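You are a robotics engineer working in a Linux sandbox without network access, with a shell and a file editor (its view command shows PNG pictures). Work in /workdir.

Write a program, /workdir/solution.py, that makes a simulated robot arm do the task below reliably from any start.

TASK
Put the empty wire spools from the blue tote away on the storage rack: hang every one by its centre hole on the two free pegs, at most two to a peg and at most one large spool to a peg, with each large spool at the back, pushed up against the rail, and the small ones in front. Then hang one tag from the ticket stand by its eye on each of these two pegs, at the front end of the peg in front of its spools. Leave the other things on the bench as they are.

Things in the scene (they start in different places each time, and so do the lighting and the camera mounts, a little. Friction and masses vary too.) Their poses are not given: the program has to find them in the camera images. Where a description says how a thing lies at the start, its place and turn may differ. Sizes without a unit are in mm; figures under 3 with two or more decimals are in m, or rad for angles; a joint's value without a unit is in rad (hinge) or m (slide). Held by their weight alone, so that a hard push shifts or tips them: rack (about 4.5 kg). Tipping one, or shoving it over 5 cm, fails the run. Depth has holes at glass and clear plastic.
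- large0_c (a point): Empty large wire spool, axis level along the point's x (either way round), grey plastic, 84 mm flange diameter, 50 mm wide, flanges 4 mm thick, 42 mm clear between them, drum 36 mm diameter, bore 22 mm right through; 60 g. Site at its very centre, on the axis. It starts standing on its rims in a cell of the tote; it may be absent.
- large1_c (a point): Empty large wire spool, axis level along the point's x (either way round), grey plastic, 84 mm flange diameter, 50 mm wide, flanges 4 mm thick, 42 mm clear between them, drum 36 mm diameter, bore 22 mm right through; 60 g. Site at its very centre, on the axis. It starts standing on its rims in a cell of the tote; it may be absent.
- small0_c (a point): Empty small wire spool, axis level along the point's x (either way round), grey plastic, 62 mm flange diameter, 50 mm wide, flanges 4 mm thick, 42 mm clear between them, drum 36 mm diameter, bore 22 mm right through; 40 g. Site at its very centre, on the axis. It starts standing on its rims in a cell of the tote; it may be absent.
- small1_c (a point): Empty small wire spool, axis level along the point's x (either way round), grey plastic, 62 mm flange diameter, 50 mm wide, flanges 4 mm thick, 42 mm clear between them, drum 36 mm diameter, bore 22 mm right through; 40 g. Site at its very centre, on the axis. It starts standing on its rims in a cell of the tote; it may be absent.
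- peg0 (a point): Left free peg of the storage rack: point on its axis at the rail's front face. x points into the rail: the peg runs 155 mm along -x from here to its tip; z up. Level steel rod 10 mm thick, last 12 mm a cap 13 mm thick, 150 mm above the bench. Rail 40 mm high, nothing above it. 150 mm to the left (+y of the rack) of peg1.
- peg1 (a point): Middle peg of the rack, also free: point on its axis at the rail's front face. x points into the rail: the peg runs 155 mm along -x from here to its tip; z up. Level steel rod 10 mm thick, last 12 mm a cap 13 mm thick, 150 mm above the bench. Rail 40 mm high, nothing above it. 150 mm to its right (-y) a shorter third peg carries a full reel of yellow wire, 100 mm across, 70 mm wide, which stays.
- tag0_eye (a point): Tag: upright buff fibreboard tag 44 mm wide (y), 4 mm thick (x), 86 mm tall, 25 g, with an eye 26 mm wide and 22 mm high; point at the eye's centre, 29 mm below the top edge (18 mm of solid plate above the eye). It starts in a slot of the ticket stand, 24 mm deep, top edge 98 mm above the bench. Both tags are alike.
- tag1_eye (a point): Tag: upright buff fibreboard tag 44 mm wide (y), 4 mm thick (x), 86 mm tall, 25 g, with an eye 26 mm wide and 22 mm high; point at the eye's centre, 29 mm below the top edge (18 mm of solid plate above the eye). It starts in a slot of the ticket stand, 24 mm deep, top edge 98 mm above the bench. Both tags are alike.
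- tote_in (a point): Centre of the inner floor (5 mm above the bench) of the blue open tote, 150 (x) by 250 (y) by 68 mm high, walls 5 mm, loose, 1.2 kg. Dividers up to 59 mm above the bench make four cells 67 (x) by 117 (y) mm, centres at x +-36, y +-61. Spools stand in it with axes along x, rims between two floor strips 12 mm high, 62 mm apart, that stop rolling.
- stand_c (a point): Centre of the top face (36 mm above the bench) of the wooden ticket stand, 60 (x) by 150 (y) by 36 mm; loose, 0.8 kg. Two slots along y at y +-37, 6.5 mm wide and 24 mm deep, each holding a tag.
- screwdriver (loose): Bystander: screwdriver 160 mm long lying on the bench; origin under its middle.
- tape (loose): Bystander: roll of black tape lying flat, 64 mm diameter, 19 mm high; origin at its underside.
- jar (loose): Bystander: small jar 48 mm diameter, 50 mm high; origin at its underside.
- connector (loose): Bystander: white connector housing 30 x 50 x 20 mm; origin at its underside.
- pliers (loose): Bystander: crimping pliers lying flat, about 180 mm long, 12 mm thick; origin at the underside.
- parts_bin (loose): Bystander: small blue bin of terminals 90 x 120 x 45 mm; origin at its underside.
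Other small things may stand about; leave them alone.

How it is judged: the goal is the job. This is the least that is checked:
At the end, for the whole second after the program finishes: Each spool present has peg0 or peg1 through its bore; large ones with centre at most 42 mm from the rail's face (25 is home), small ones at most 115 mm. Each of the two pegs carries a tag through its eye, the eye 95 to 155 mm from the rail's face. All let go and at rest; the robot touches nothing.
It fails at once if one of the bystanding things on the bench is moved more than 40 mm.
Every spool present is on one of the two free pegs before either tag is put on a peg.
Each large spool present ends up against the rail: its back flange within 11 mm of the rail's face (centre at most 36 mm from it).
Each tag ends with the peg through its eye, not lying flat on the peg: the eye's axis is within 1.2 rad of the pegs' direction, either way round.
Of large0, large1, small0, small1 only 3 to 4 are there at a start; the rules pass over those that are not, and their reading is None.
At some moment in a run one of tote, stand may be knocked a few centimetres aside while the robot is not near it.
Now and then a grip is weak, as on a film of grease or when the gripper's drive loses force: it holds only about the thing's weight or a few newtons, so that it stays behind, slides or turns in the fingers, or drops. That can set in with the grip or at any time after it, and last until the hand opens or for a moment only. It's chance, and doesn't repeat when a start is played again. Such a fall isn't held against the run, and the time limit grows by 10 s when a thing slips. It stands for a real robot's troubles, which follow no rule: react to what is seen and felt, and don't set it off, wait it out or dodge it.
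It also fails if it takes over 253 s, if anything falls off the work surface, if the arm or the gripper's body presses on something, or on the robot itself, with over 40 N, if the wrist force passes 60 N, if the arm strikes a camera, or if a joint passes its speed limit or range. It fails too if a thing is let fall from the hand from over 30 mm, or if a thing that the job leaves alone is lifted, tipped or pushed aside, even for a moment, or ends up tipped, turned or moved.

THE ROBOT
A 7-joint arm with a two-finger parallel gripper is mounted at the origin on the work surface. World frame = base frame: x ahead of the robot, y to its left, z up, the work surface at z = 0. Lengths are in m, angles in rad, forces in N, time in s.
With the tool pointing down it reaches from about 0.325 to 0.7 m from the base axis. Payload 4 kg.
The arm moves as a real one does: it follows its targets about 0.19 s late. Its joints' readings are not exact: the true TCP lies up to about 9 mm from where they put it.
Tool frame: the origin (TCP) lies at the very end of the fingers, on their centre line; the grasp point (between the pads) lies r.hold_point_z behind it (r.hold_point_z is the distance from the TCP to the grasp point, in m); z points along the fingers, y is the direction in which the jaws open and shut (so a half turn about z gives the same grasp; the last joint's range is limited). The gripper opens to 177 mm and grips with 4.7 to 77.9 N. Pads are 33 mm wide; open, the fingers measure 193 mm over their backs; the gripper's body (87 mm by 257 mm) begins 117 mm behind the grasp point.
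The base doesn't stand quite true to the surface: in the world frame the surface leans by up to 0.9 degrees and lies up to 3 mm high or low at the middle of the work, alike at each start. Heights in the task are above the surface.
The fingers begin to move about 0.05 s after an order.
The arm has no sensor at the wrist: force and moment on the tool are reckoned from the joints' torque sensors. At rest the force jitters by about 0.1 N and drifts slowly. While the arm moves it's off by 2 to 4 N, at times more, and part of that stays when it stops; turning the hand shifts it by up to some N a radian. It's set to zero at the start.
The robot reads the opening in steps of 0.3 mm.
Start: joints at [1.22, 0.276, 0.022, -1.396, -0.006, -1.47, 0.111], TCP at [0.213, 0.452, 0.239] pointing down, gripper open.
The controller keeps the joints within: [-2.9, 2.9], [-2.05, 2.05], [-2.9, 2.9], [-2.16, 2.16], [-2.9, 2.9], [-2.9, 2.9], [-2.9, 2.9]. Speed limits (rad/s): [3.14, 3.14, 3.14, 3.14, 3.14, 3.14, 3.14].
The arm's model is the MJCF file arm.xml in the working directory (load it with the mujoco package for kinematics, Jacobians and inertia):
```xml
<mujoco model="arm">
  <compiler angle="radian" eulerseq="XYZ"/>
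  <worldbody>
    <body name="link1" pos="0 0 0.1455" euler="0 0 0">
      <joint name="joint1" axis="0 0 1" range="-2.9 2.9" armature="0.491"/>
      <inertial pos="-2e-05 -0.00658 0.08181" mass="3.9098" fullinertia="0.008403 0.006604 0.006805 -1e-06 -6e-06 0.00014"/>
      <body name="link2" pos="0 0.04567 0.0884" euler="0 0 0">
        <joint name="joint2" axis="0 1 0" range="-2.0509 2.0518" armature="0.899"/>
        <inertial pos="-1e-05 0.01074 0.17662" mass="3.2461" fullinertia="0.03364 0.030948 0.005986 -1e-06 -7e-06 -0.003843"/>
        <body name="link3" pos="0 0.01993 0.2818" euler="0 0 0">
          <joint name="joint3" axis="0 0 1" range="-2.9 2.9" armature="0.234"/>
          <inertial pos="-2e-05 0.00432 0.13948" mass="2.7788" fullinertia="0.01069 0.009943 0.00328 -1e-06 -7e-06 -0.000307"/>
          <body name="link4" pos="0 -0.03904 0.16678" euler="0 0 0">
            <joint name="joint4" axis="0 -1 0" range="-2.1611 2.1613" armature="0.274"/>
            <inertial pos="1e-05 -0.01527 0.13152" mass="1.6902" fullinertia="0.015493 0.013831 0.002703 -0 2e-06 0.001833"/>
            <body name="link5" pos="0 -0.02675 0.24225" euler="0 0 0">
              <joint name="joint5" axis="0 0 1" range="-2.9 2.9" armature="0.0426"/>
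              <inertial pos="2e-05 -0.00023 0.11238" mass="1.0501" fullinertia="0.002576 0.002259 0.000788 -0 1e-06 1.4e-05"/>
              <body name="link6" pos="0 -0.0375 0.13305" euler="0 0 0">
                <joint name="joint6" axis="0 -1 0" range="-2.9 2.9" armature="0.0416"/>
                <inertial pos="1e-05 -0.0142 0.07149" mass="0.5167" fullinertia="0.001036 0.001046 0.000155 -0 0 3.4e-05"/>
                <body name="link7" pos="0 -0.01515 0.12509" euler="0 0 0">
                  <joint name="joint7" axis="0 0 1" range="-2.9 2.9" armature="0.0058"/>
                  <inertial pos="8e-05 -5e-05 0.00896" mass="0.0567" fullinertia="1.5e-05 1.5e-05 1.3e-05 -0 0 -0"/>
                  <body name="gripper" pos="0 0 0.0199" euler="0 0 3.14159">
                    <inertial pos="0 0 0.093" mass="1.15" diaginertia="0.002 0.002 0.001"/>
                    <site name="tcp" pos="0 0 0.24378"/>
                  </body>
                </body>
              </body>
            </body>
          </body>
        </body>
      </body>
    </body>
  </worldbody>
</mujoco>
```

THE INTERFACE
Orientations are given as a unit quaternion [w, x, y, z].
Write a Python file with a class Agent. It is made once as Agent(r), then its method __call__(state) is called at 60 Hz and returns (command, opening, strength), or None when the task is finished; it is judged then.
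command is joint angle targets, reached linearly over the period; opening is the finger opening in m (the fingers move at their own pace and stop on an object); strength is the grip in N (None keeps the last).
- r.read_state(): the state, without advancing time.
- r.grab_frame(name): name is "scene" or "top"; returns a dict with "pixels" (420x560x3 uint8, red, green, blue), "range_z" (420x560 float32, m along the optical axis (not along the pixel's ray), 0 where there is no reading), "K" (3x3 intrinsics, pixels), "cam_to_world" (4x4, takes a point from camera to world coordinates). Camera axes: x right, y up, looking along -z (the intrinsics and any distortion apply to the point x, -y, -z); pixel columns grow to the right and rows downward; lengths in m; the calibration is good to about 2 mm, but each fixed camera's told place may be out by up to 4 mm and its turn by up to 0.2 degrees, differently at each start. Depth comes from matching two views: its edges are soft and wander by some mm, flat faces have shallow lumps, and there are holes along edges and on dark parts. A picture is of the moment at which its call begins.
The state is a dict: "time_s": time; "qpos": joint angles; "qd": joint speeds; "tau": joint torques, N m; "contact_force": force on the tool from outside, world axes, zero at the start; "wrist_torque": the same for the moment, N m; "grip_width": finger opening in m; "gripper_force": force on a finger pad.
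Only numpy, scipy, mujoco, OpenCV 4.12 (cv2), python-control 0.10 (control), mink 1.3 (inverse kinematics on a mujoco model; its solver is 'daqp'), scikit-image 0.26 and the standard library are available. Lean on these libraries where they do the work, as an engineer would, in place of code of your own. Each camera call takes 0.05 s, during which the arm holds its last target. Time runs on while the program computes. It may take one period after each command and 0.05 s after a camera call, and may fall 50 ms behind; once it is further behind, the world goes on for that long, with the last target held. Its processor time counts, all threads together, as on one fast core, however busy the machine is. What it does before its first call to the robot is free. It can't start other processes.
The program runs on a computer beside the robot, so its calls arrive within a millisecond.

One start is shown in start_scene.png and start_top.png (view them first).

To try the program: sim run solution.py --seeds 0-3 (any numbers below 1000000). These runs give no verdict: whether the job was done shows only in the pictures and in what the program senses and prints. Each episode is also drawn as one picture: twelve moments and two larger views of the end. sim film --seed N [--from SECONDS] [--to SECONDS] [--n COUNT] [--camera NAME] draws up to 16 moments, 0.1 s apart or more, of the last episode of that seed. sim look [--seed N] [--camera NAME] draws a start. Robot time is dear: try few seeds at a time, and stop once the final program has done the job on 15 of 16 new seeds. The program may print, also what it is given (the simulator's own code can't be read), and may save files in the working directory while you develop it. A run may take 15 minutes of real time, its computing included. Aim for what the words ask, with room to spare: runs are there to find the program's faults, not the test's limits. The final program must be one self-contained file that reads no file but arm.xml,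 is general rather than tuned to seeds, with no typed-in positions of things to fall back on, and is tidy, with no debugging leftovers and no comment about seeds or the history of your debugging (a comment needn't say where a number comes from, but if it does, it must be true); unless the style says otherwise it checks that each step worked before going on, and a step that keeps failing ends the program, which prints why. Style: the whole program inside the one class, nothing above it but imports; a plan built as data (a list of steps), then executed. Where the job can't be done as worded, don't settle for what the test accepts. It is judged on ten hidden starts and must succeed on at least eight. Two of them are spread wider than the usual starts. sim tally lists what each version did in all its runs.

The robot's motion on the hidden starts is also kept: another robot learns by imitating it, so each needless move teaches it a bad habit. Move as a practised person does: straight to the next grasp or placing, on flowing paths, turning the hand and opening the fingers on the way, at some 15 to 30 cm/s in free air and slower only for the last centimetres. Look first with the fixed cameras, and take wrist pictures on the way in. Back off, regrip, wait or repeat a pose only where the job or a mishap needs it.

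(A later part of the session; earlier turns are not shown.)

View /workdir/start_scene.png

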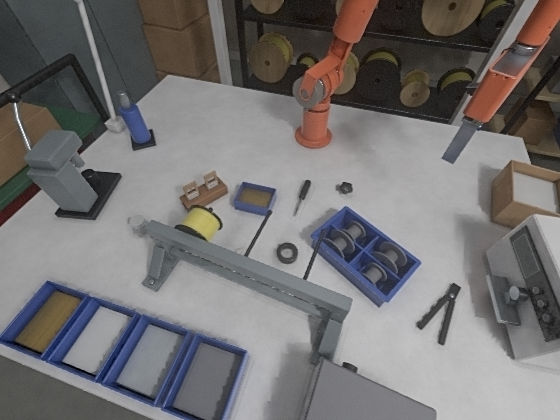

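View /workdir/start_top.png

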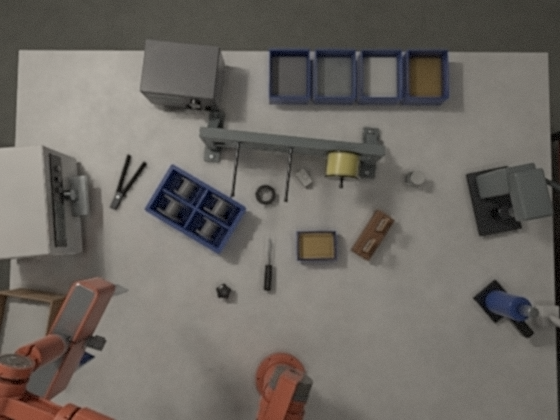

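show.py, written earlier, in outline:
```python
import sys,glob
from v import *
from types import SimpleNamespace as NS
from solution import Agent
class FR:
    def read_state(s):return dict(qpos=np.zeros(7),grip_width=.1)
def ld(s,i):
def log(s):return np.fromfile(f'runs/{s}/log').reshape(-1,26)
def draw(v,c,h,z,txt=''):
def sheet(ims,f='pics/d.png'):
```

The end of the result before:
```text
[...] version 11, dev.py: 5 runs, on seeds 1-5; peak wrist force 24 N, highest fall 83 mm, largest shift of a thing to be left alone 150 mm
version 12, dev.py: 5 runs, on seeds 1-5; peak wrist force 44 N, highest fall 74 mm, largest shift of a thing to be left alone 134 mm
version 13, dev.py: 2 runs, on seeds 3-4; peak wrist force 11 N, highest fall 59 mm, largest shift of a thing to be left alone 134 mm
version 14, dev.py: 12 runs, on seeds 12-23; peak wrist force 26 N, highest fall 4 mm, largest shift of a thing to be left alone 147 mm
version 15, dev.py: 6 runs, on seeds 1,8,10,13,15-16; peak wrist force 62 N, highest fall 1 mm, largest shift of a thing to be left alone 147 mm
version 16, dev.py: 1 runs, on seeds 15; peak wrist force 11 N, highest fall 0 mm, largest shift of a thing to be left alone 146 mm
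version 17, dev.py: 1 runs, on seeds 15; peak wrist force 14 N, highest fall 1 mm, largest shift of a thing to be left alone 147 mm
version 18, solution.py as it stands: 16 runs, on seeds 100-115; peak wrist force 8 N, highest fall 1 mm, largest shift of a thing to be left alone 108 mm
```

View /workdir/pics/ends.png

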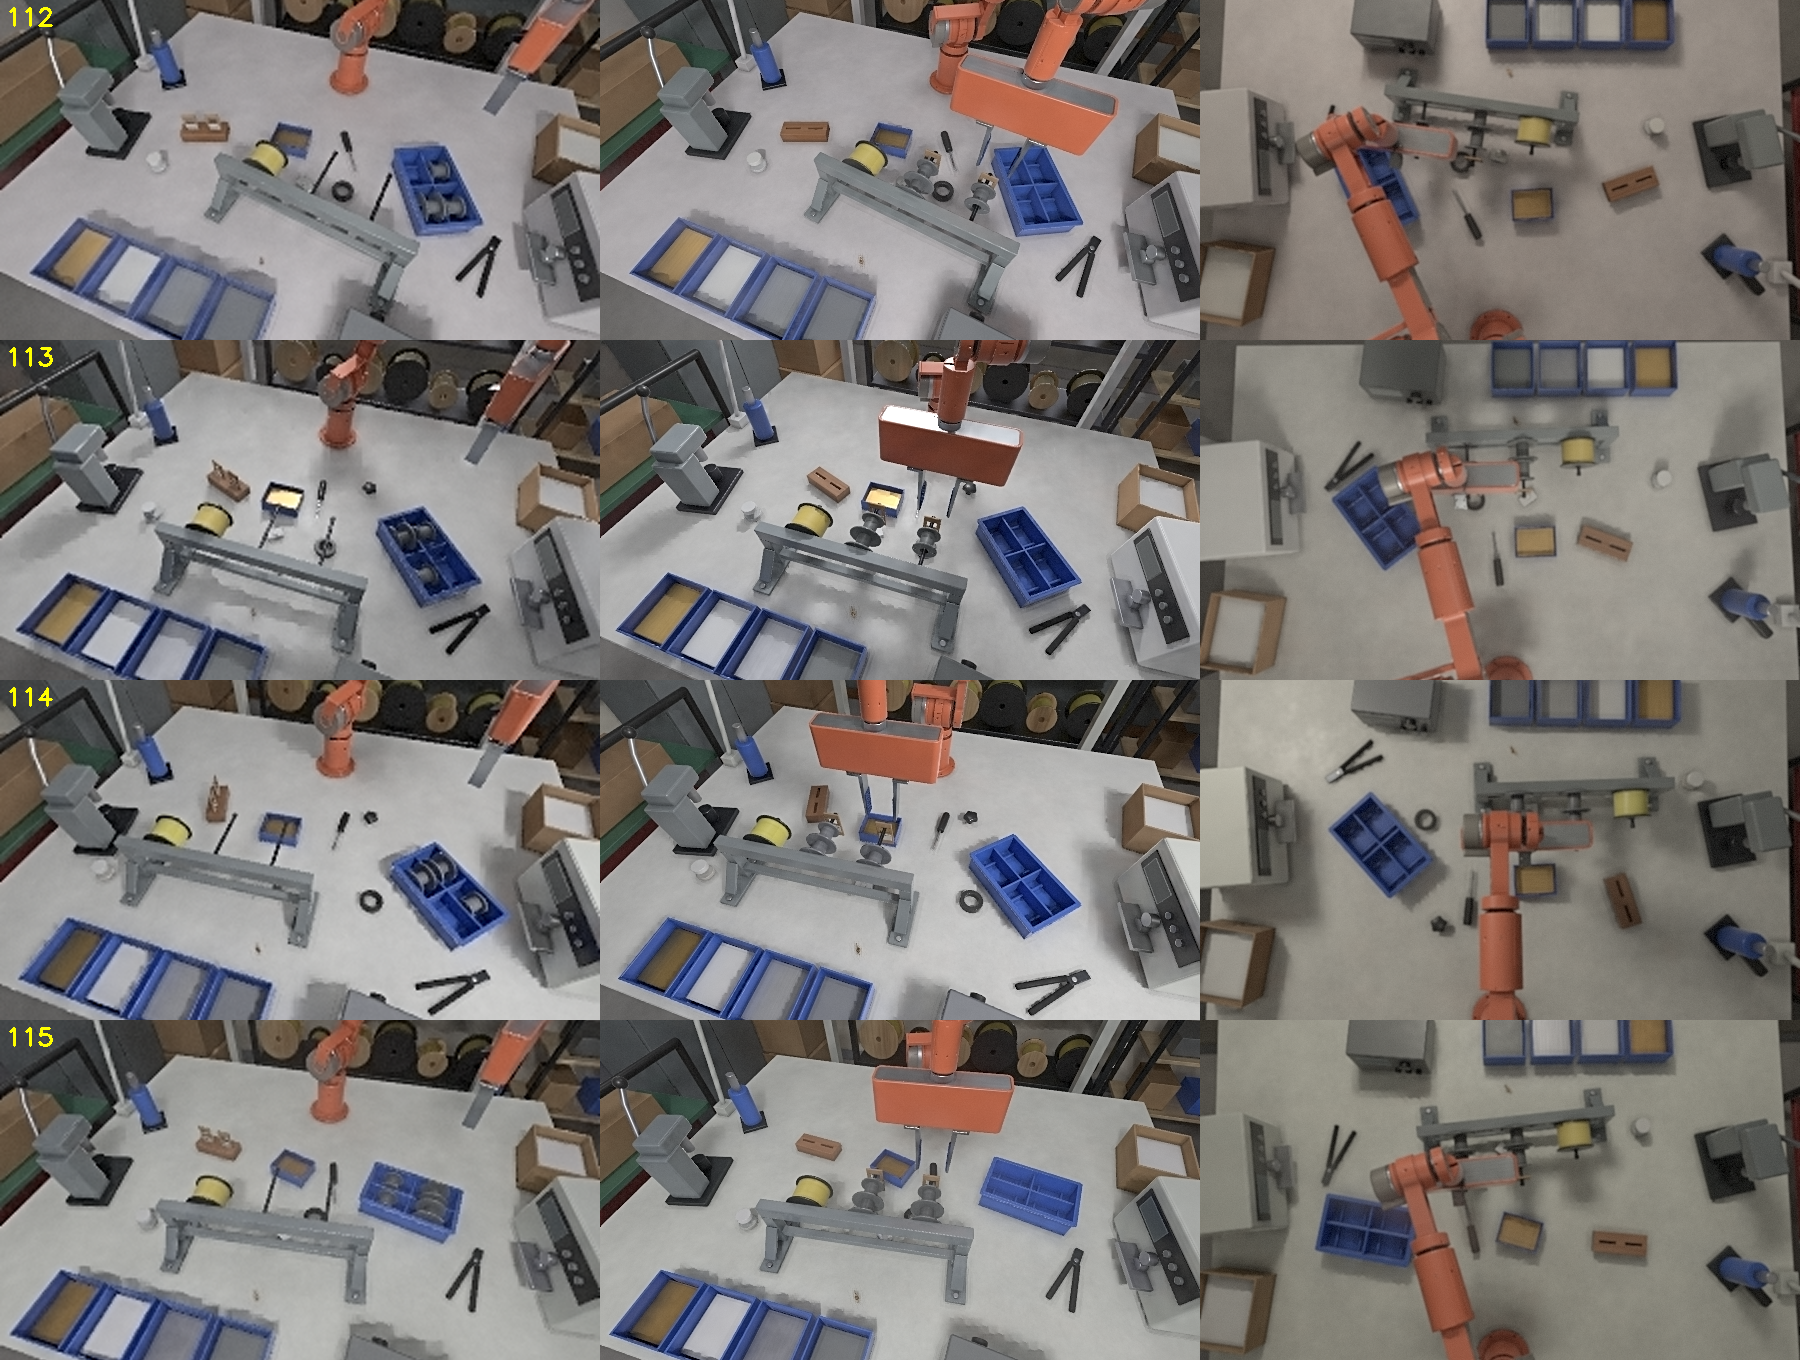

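```bash
cd /workdir && python - <<'E'
import glob,cv2,numpy as np
f=lambda s:cv2.imread(glob.glob(f'pics/film_*_{s}.png')[0])
cv2.imwrite('pics/k.png',np.vstack([np.hstack([f(100)[:675],f(102)[:675]]),np.hstack([f(110)[:675],cv2.resize(f(114)[830:965,760:1000],(1200,675),interpolation=cv2.INTER_CUBIC)])]))
E
```

View /workdir/pics/k.png

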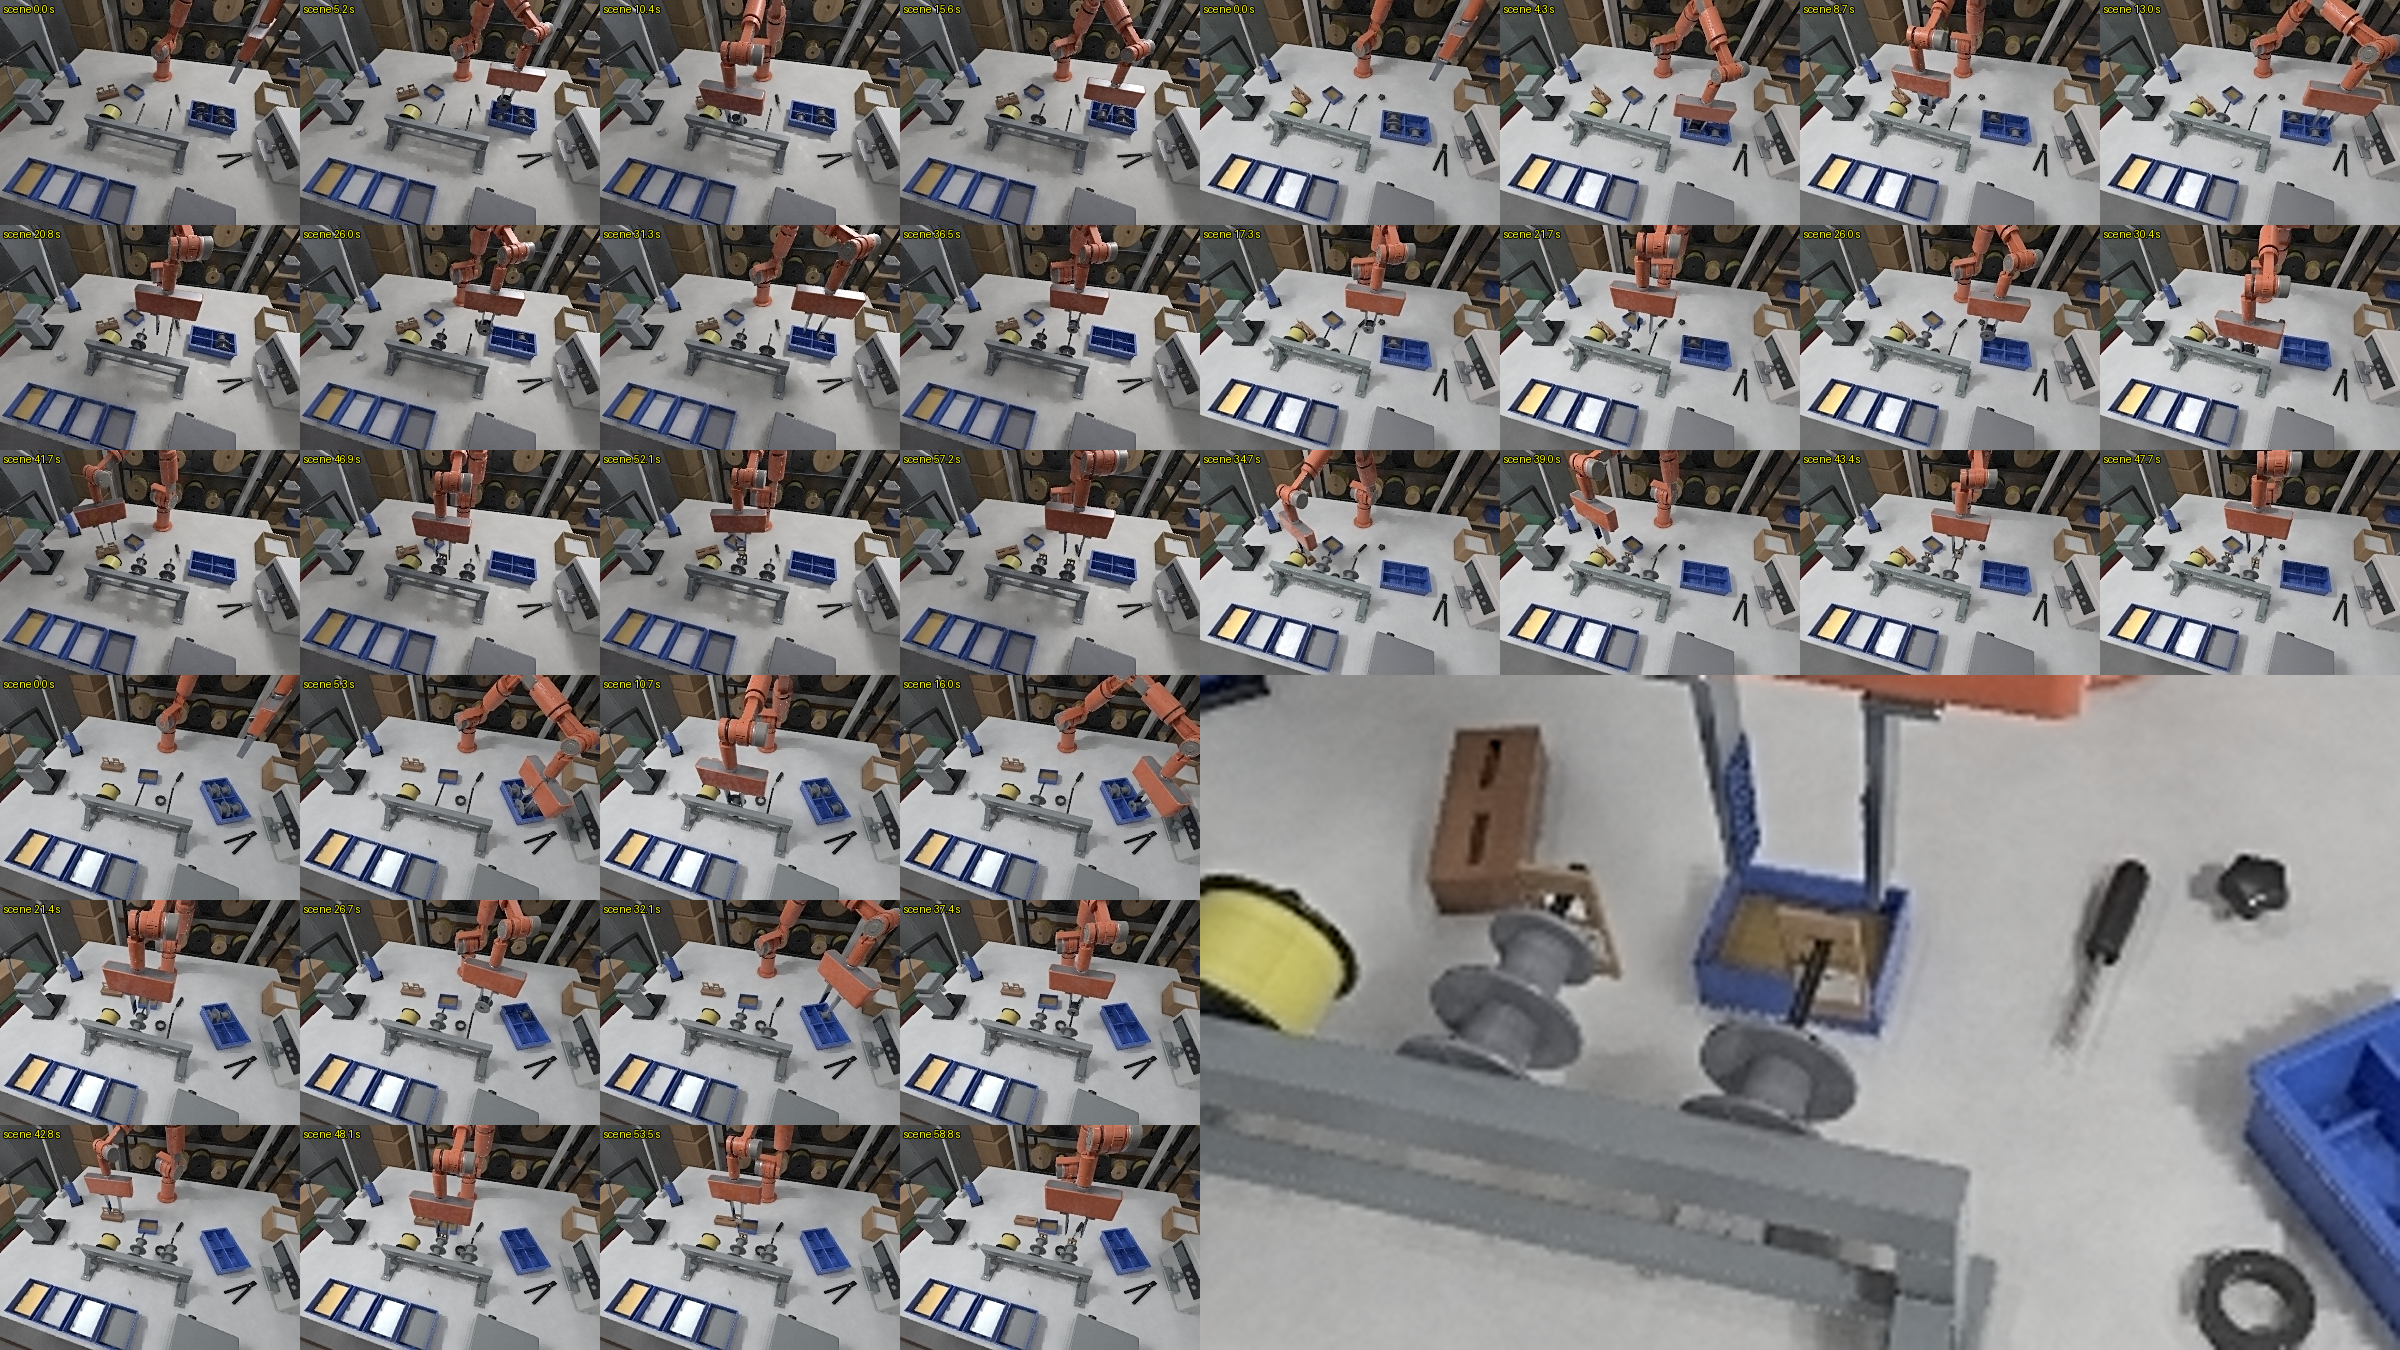

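```bash
cd /workdir && p=$(sim film --seed 110 --from 43 --to 48.5 --n 12 | awk '{print $2}'); cp $p pics/k.png
```

View /workdir/pics/k.png

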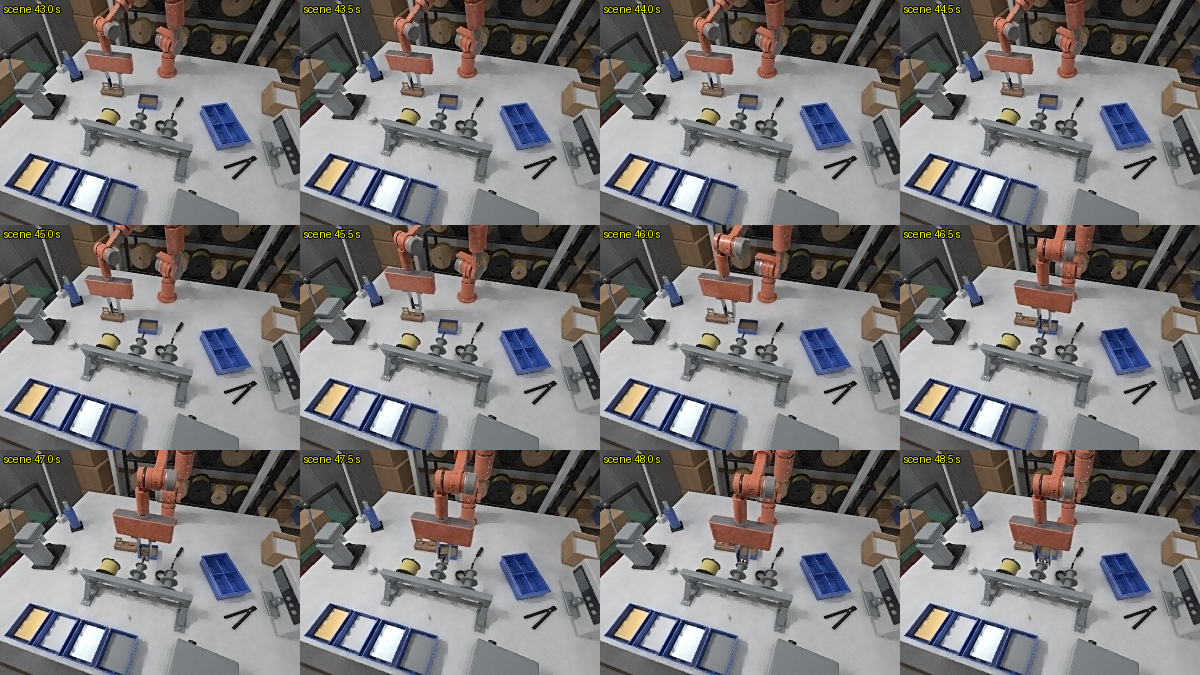

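```bash
cd /workdir && p=$(sim film --seed 110 --from 45.1 --to 46.6 --n 16 | awk '{print $2}'); cp $p pics/k1.png; p=$(sim film --seed 110 --from 43.2 --to 45 --n 16 | awk '{print $2}'); cp $p pics/k0.png; python - <<'E'
import cv2,numpy as np
t=[]
for f in ('k0','k1'):
    im=cv2.imread(f'pics/{f}.png');print(im.shape)
    t+=[cv2.resize(im[225*(i//4)+55:225*(i//4)+125,300*(i%4)+90:300*(i%4)+165],None,fx=4,fy=4,interpolation=cv2.INTER_CUBIC) for i in range(0,16,2 if f=='k0' else 1)]
cv2.imwrite('pics/k.png',np.vstack([np.hstack(t[i:i+6]) for i in range(0,24,6)]))
E
```

View /workdir/pics/k.png

```bash
cd /workdir && python - <<'E'
from show import *
np.set_printoptions(linewidth=200,precision=1,suppress=True)
for s in (13,16,10,8,1,17,18,19,20):
    L=log(s);w=L[:,10];f=L[:,11]
    h=(f>10)&(abs(w-.044)<.003); 
    for i in np.flatnonzero(h[1:]&~h[:-1]):
        seg=L[i:i+90];d=seg[:,1:4]-seg[0,1:4];lat=np.hypot(d[:,0],d[:,1])
        if lat.max()<.02: continue
        print(s,'%.1f'%L[i,0],'rise at lateral 1.5,3,6,15,30 mm',np.array([d[np.argmax(lat>x),2] for x in (.0015,.003,.006,.015,.03)])*1000, 'F',np.abs(seg[:60,7:10]-seg[0,7:10]).max(0))
E
grep -A3 "track tag" runs/13/txt | head -30
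```

```text
(900, 1200, 3)
(900, 1200, 3)
```

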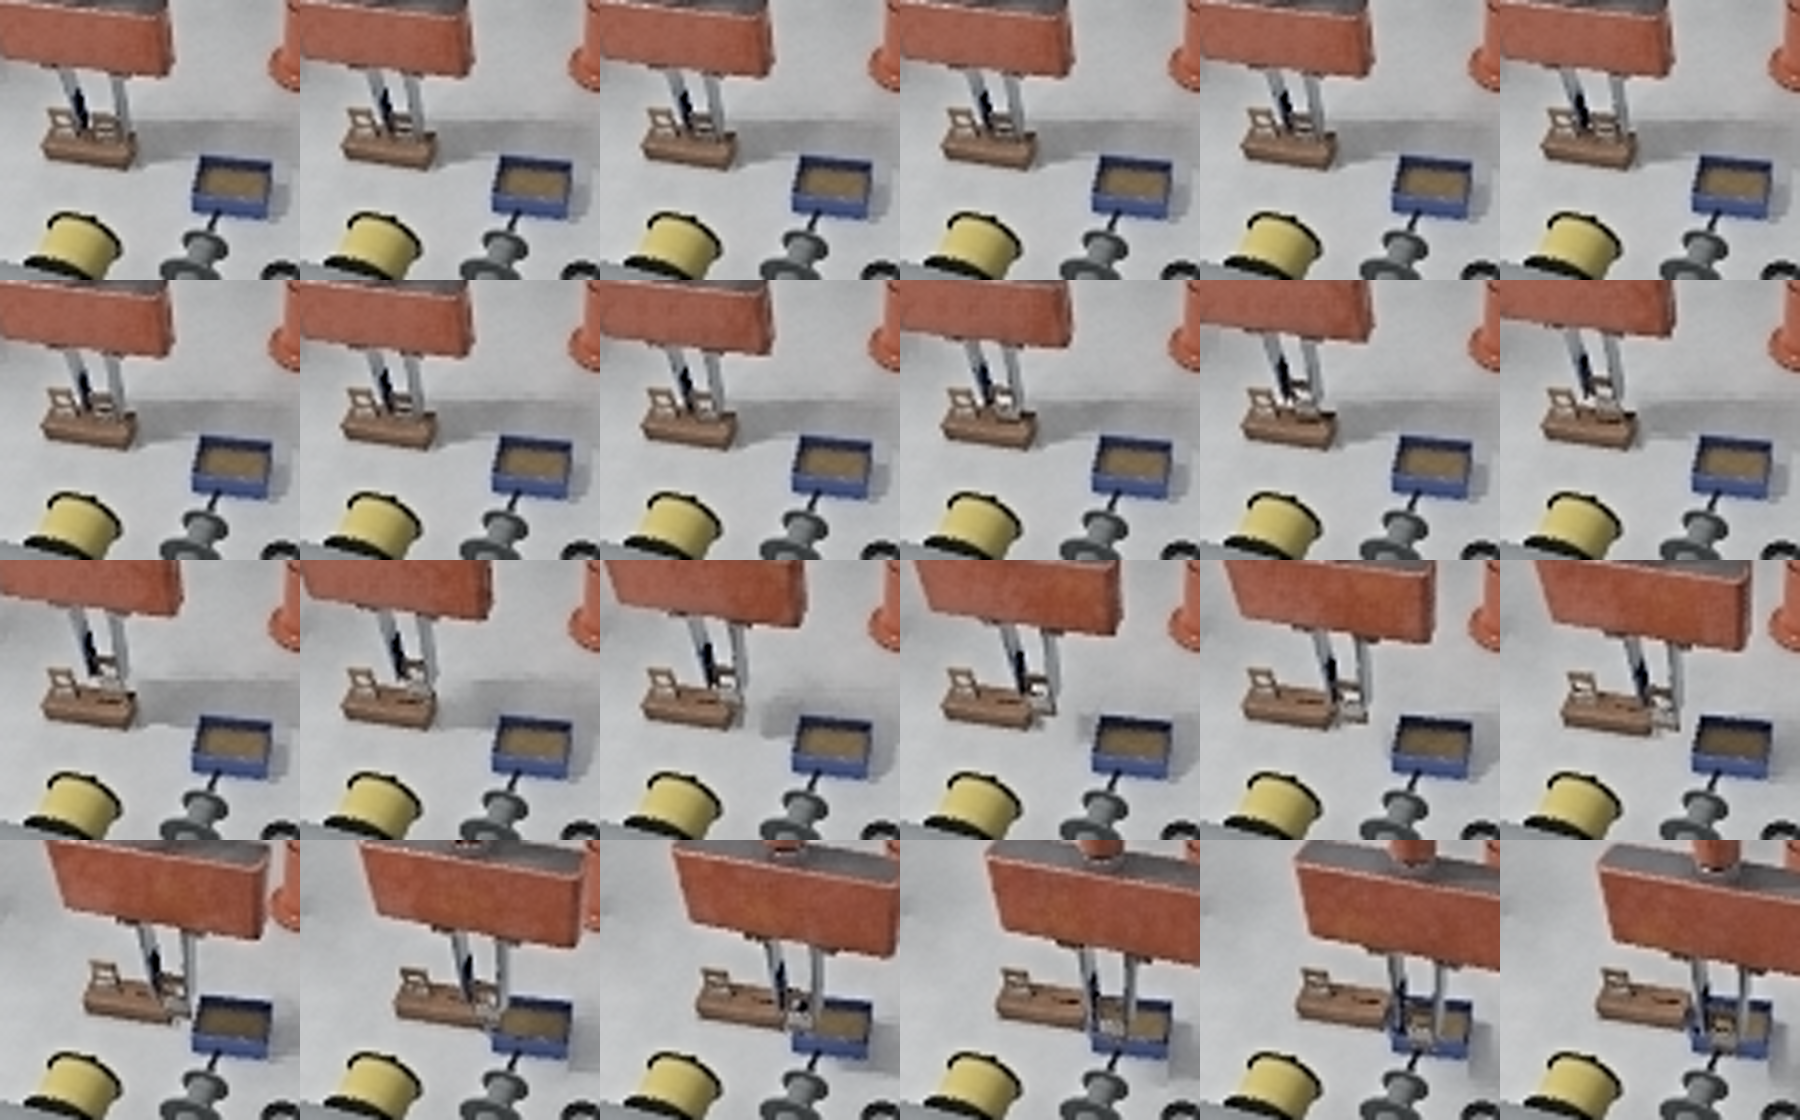

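```text
13 40.9 rise at lateral 1.5,3,6,15,30 mm [ 0.3 28.1 34.5 45.9 50. ] F [1.6 2.  2.4]
13 49.8 rise at lateral 1.5,3,6,15,30 mm [ 5.1 72.5 77.9 89.6 95.8] F [1.5 1.4 2.3]
16 40.6 rise at lateral 1.5,3,6,15,30 mm [ 0.5 33.  37.1 46.6 52.9] F [2.8 2.4 3.2]
16 48.1 rise at lateral 1.5,3,6,15,30 mm [ 1.3  5.2 36.6 45.3 50.9] F [1.8 1.6 1.4]
10 41.8 rise at lateral 1.5,3,6,15,30 mm [ 0.2 30.6 36.5 43.7 50.7] F [2.  1.  3.3]
10 49.9 rise at lateral 1.5,3,6,15,30 mm [ 0.2  1.5 34.5 43.6 49.6] F [2.1 4.  2.1]
8 41.7 rise at lateral 1.5,3,6,15,30 mm [ 1.1 35.7 42.1 51.8 60.1] F [1.4 3.5 1.9]
8 48.1 rise at lateral 1.5,3,6,15,30 mm [ 1.  32.4 36.3 44.4 51.1] F [1.7 3.  2.7]
1 43.5 rise at lateral 1.5,3,6,15,30 mm [26.3 32.5 36.4 45.7 50.7] F [3.4 3.7 2.5]
1 50.9 rise at lateral 1.5,3,6,15,30 mm [21.8 30.4 34.4 42.7 49.6] F [2.  1.5 3.5]
17 34.0 rise at lateral 1.5,3,6,15,30 mm [ 0.9 32.5 36.4 44.4 50. ] F [1.4 1.8 2.6]
17 42.8 rise at lateral 1.5,3,6,15,30 mm [28.3 32.3 36.  44.1 50.7] F [1.4 3.1 2.7]
18 42.3 rise at lateral 1.5,3,6,15,30 mm [ 0.4 30.7 36.8 44.3 50.8] F [1.8 3.1 3. ]
18 50.3 rise at lateral 1.5,3,6,15,30 mm [ 0.3 27.9 34.4 45.8 49.8] F [1.4 2.9 2.1]
19 33.6 rise at lateral 1.5,3,6,15,30 mm [ 0.8 30.5 36.5 43.3 50.3] F [2.1 3.2 2.5]
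19 42.1 rise at lateral 1.5,3,6,15,30 mm [ 0.8 30.5 36.3 45.1 50.3] F [2.2 3.2 1.9]
20 46.3 rise at lateral 1.5,3,6,15,30 mm [ 0.3 31.5 39.  50.8 62.7] F [2.7 2.2 2.3]
20 53.8 rise at lateral 1.5,3,6,15,30 mm [ 0.2 27.8 34.4 45.8 50. ] F [1.5 3.2 2.5]
35.96 track tag1 [0. 0. 0. 0. 0. 0.]
35.96 grasp tag1 edges [ 444.3 -363.9   61.  -212.     0.     0. ] 0.2
35.96 travel [ 490. -187.  186. -169.] [ 444. -364.  143. -212.]
35.96 cpu 0.126
--
39.27 track tag1 [0. 0. 0. 0. 0. 0.]
39.27 pic 15 scene
41.27 travel [ 419. -228.  120. -170.] [460.  83. 142. -71.]
43.42 look [ 0.1  0.1 -0.3 -0.1  0.2  0. ]
--
45.24 track tag0 [0. 0. 0. 0. 0. 0.]
45.24 grasp tag0 edges [ 428.8 -436.2   61.  -212.     0.     0. ] 0.2
45.24 travel [ 429. -436.  143. -212.]
45.24 cpu 0.082
--
48.17 track tag0 [0. 0. 0. 0. 0. 0.]
48.17 pic 18 scene
50.17 travel [ 429. -436.  161. -212.] [471. 233. 142. -71.]
50.17 cpu 0.16
```

```bash
cd /workdir && p=$(sim film --seed 110 --from 45.7 --to 46.45 --n 8 --camera top | awk '{print $2}'); cp $p pics/k1.png; p=$(sim film --seed 110 --from 45.9 --to 46.25 --n 4 | awk '{print $2}'); cp $p pics/k0.png; p=$(sim film --seed 102 --from 8.7 --to 13 --n 16 | awk '{print $2}'); cp $p pics/k2.png; python - <<'E'
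import cv2,numpy as np
ims=[cv2.imread(f'pics/k{i}.png') for i in range(3)];print([i.shape for i in ims])
w=max(i.shape[1] for i in ims[:2])
cv2.imwrite('pics/k.png',np.vstack([cv2.resize(i,None,fx=1600/i.shape[1],fy=1600/i.shape[1],interpolation=cv2.INTER_CUBIC) for i in ims[:2]]))
E
```

View /workdir/pics/k.png

View /workdir/pics/k2.png

```text
[(900, 1200, 3), (900, 1200, 3), (900, 1200, 3)]
```

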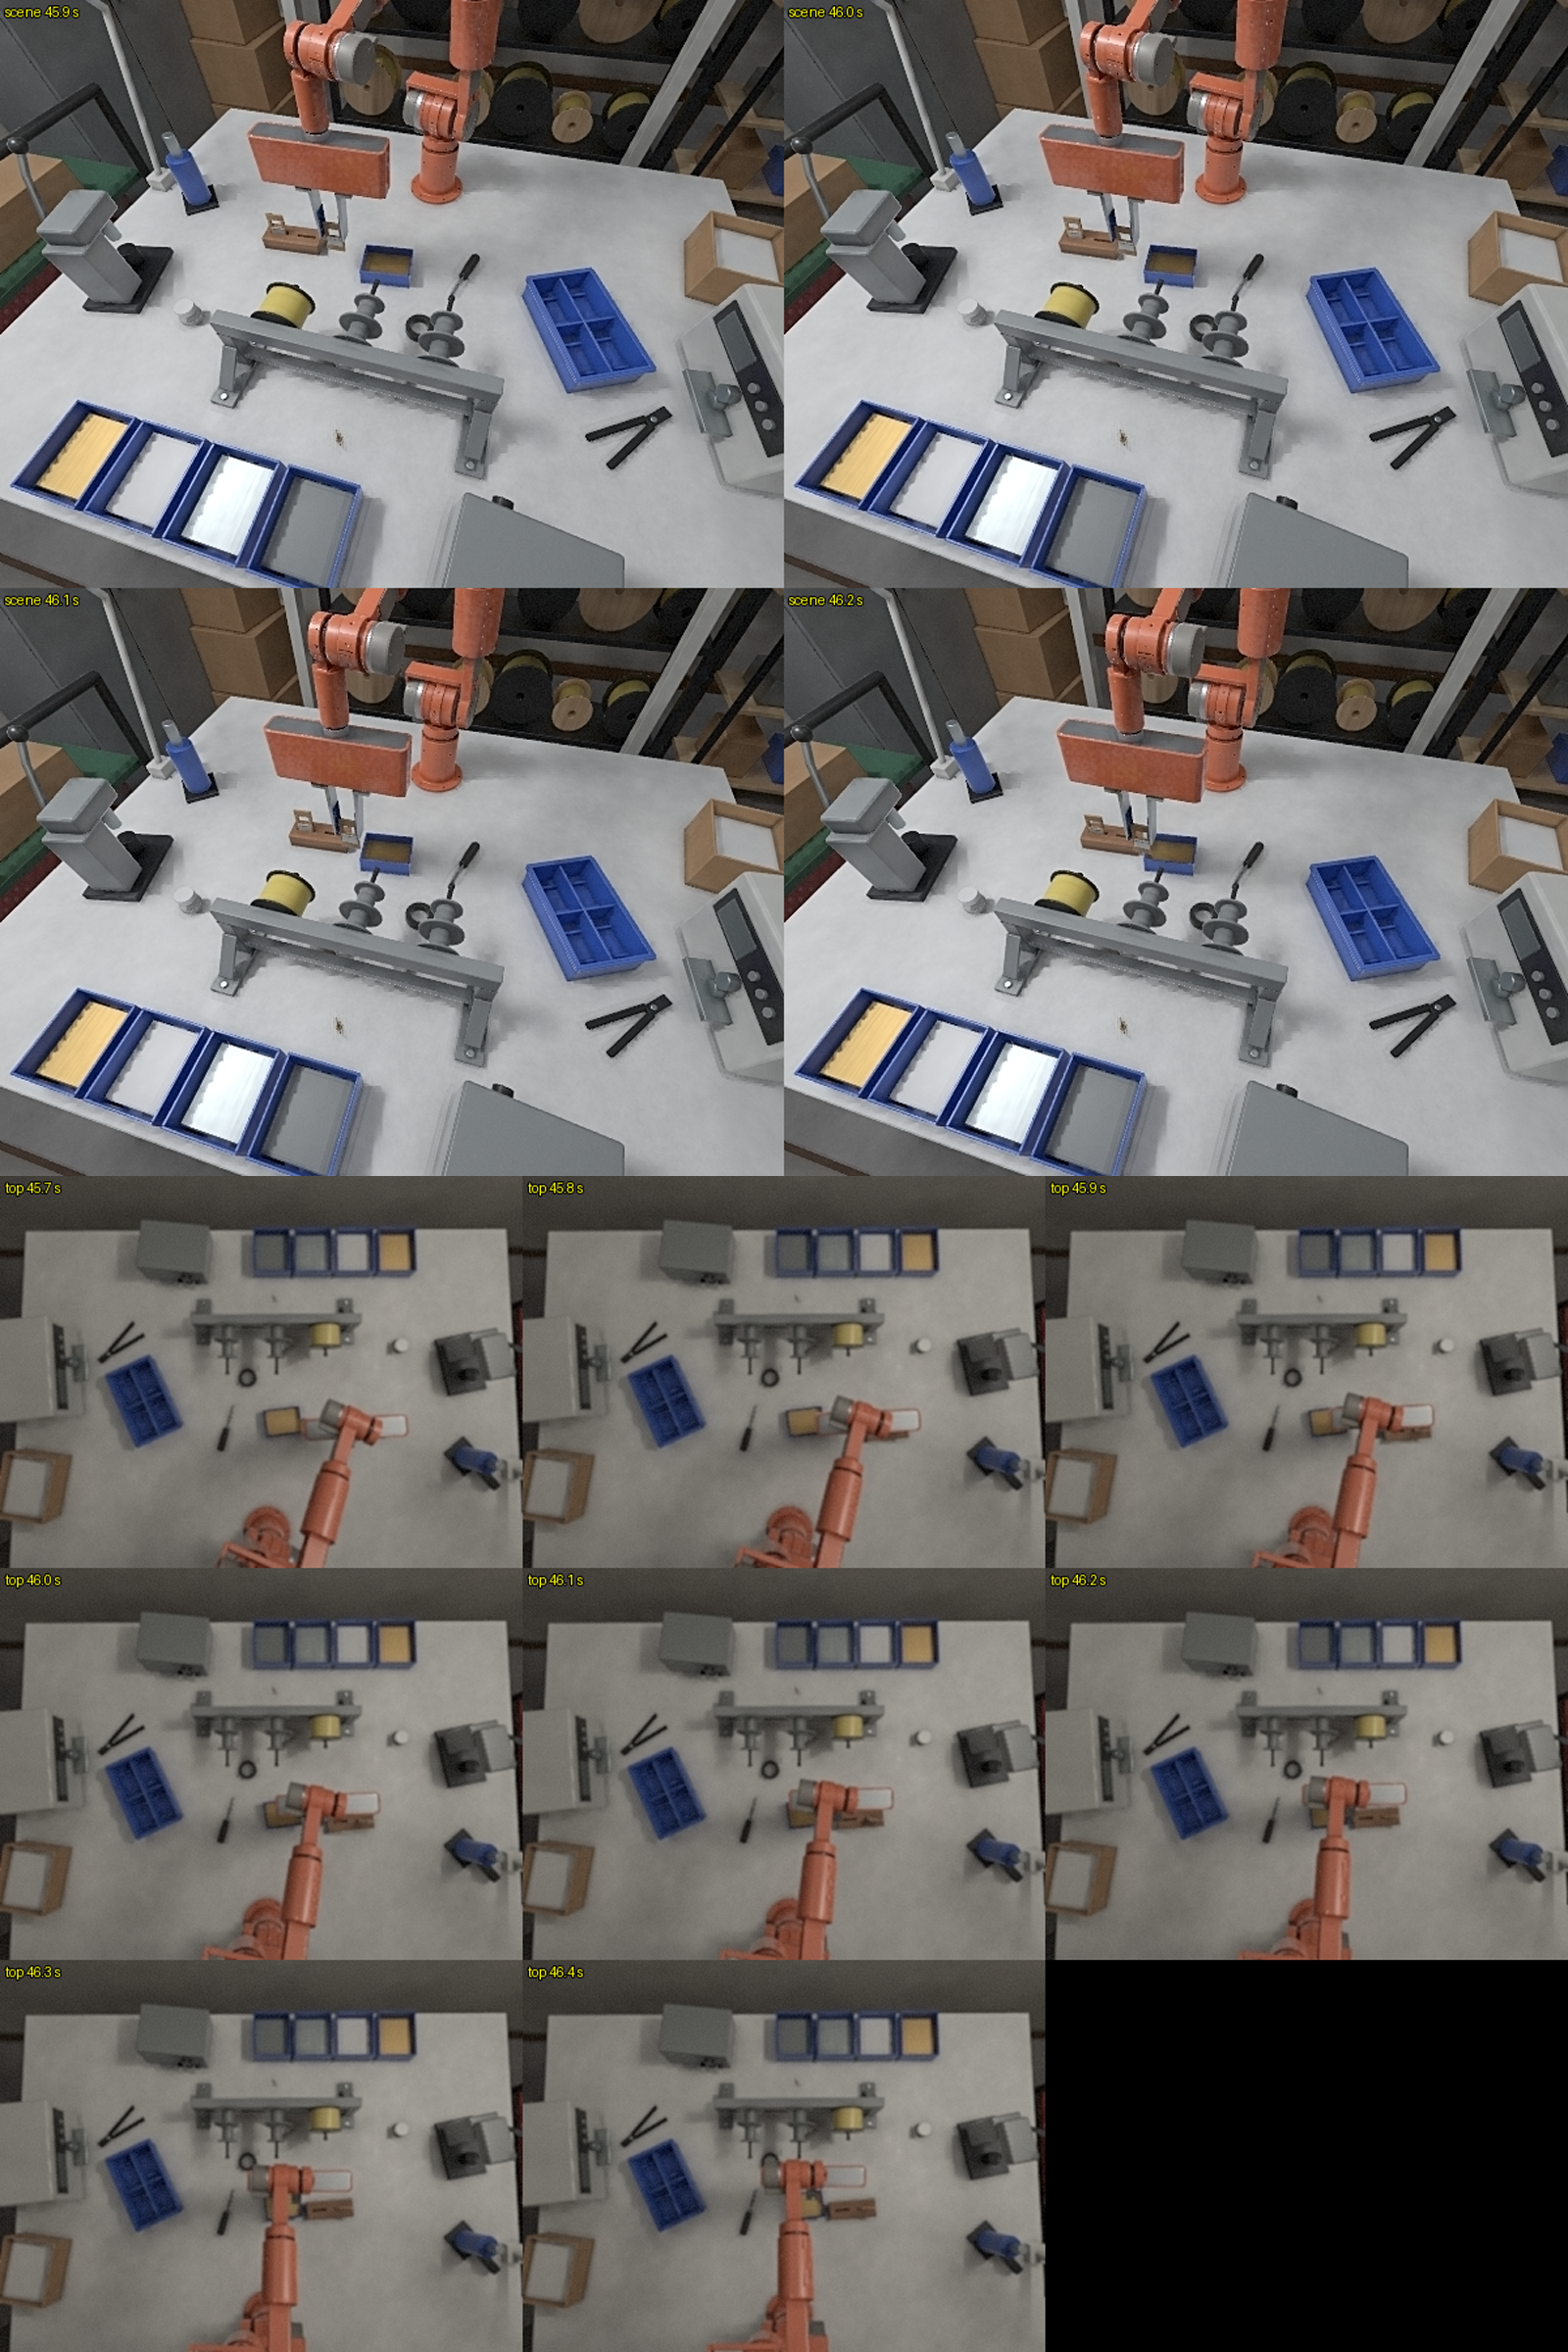

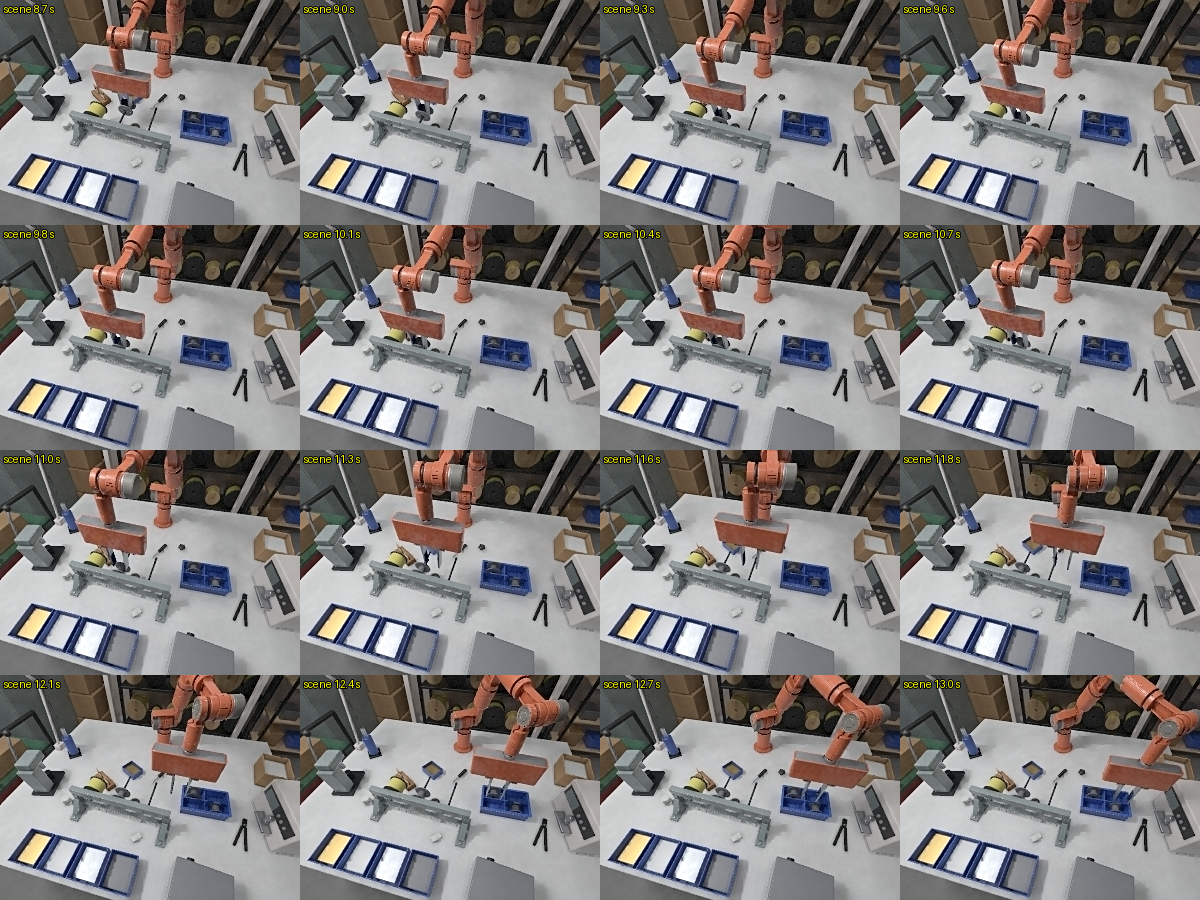

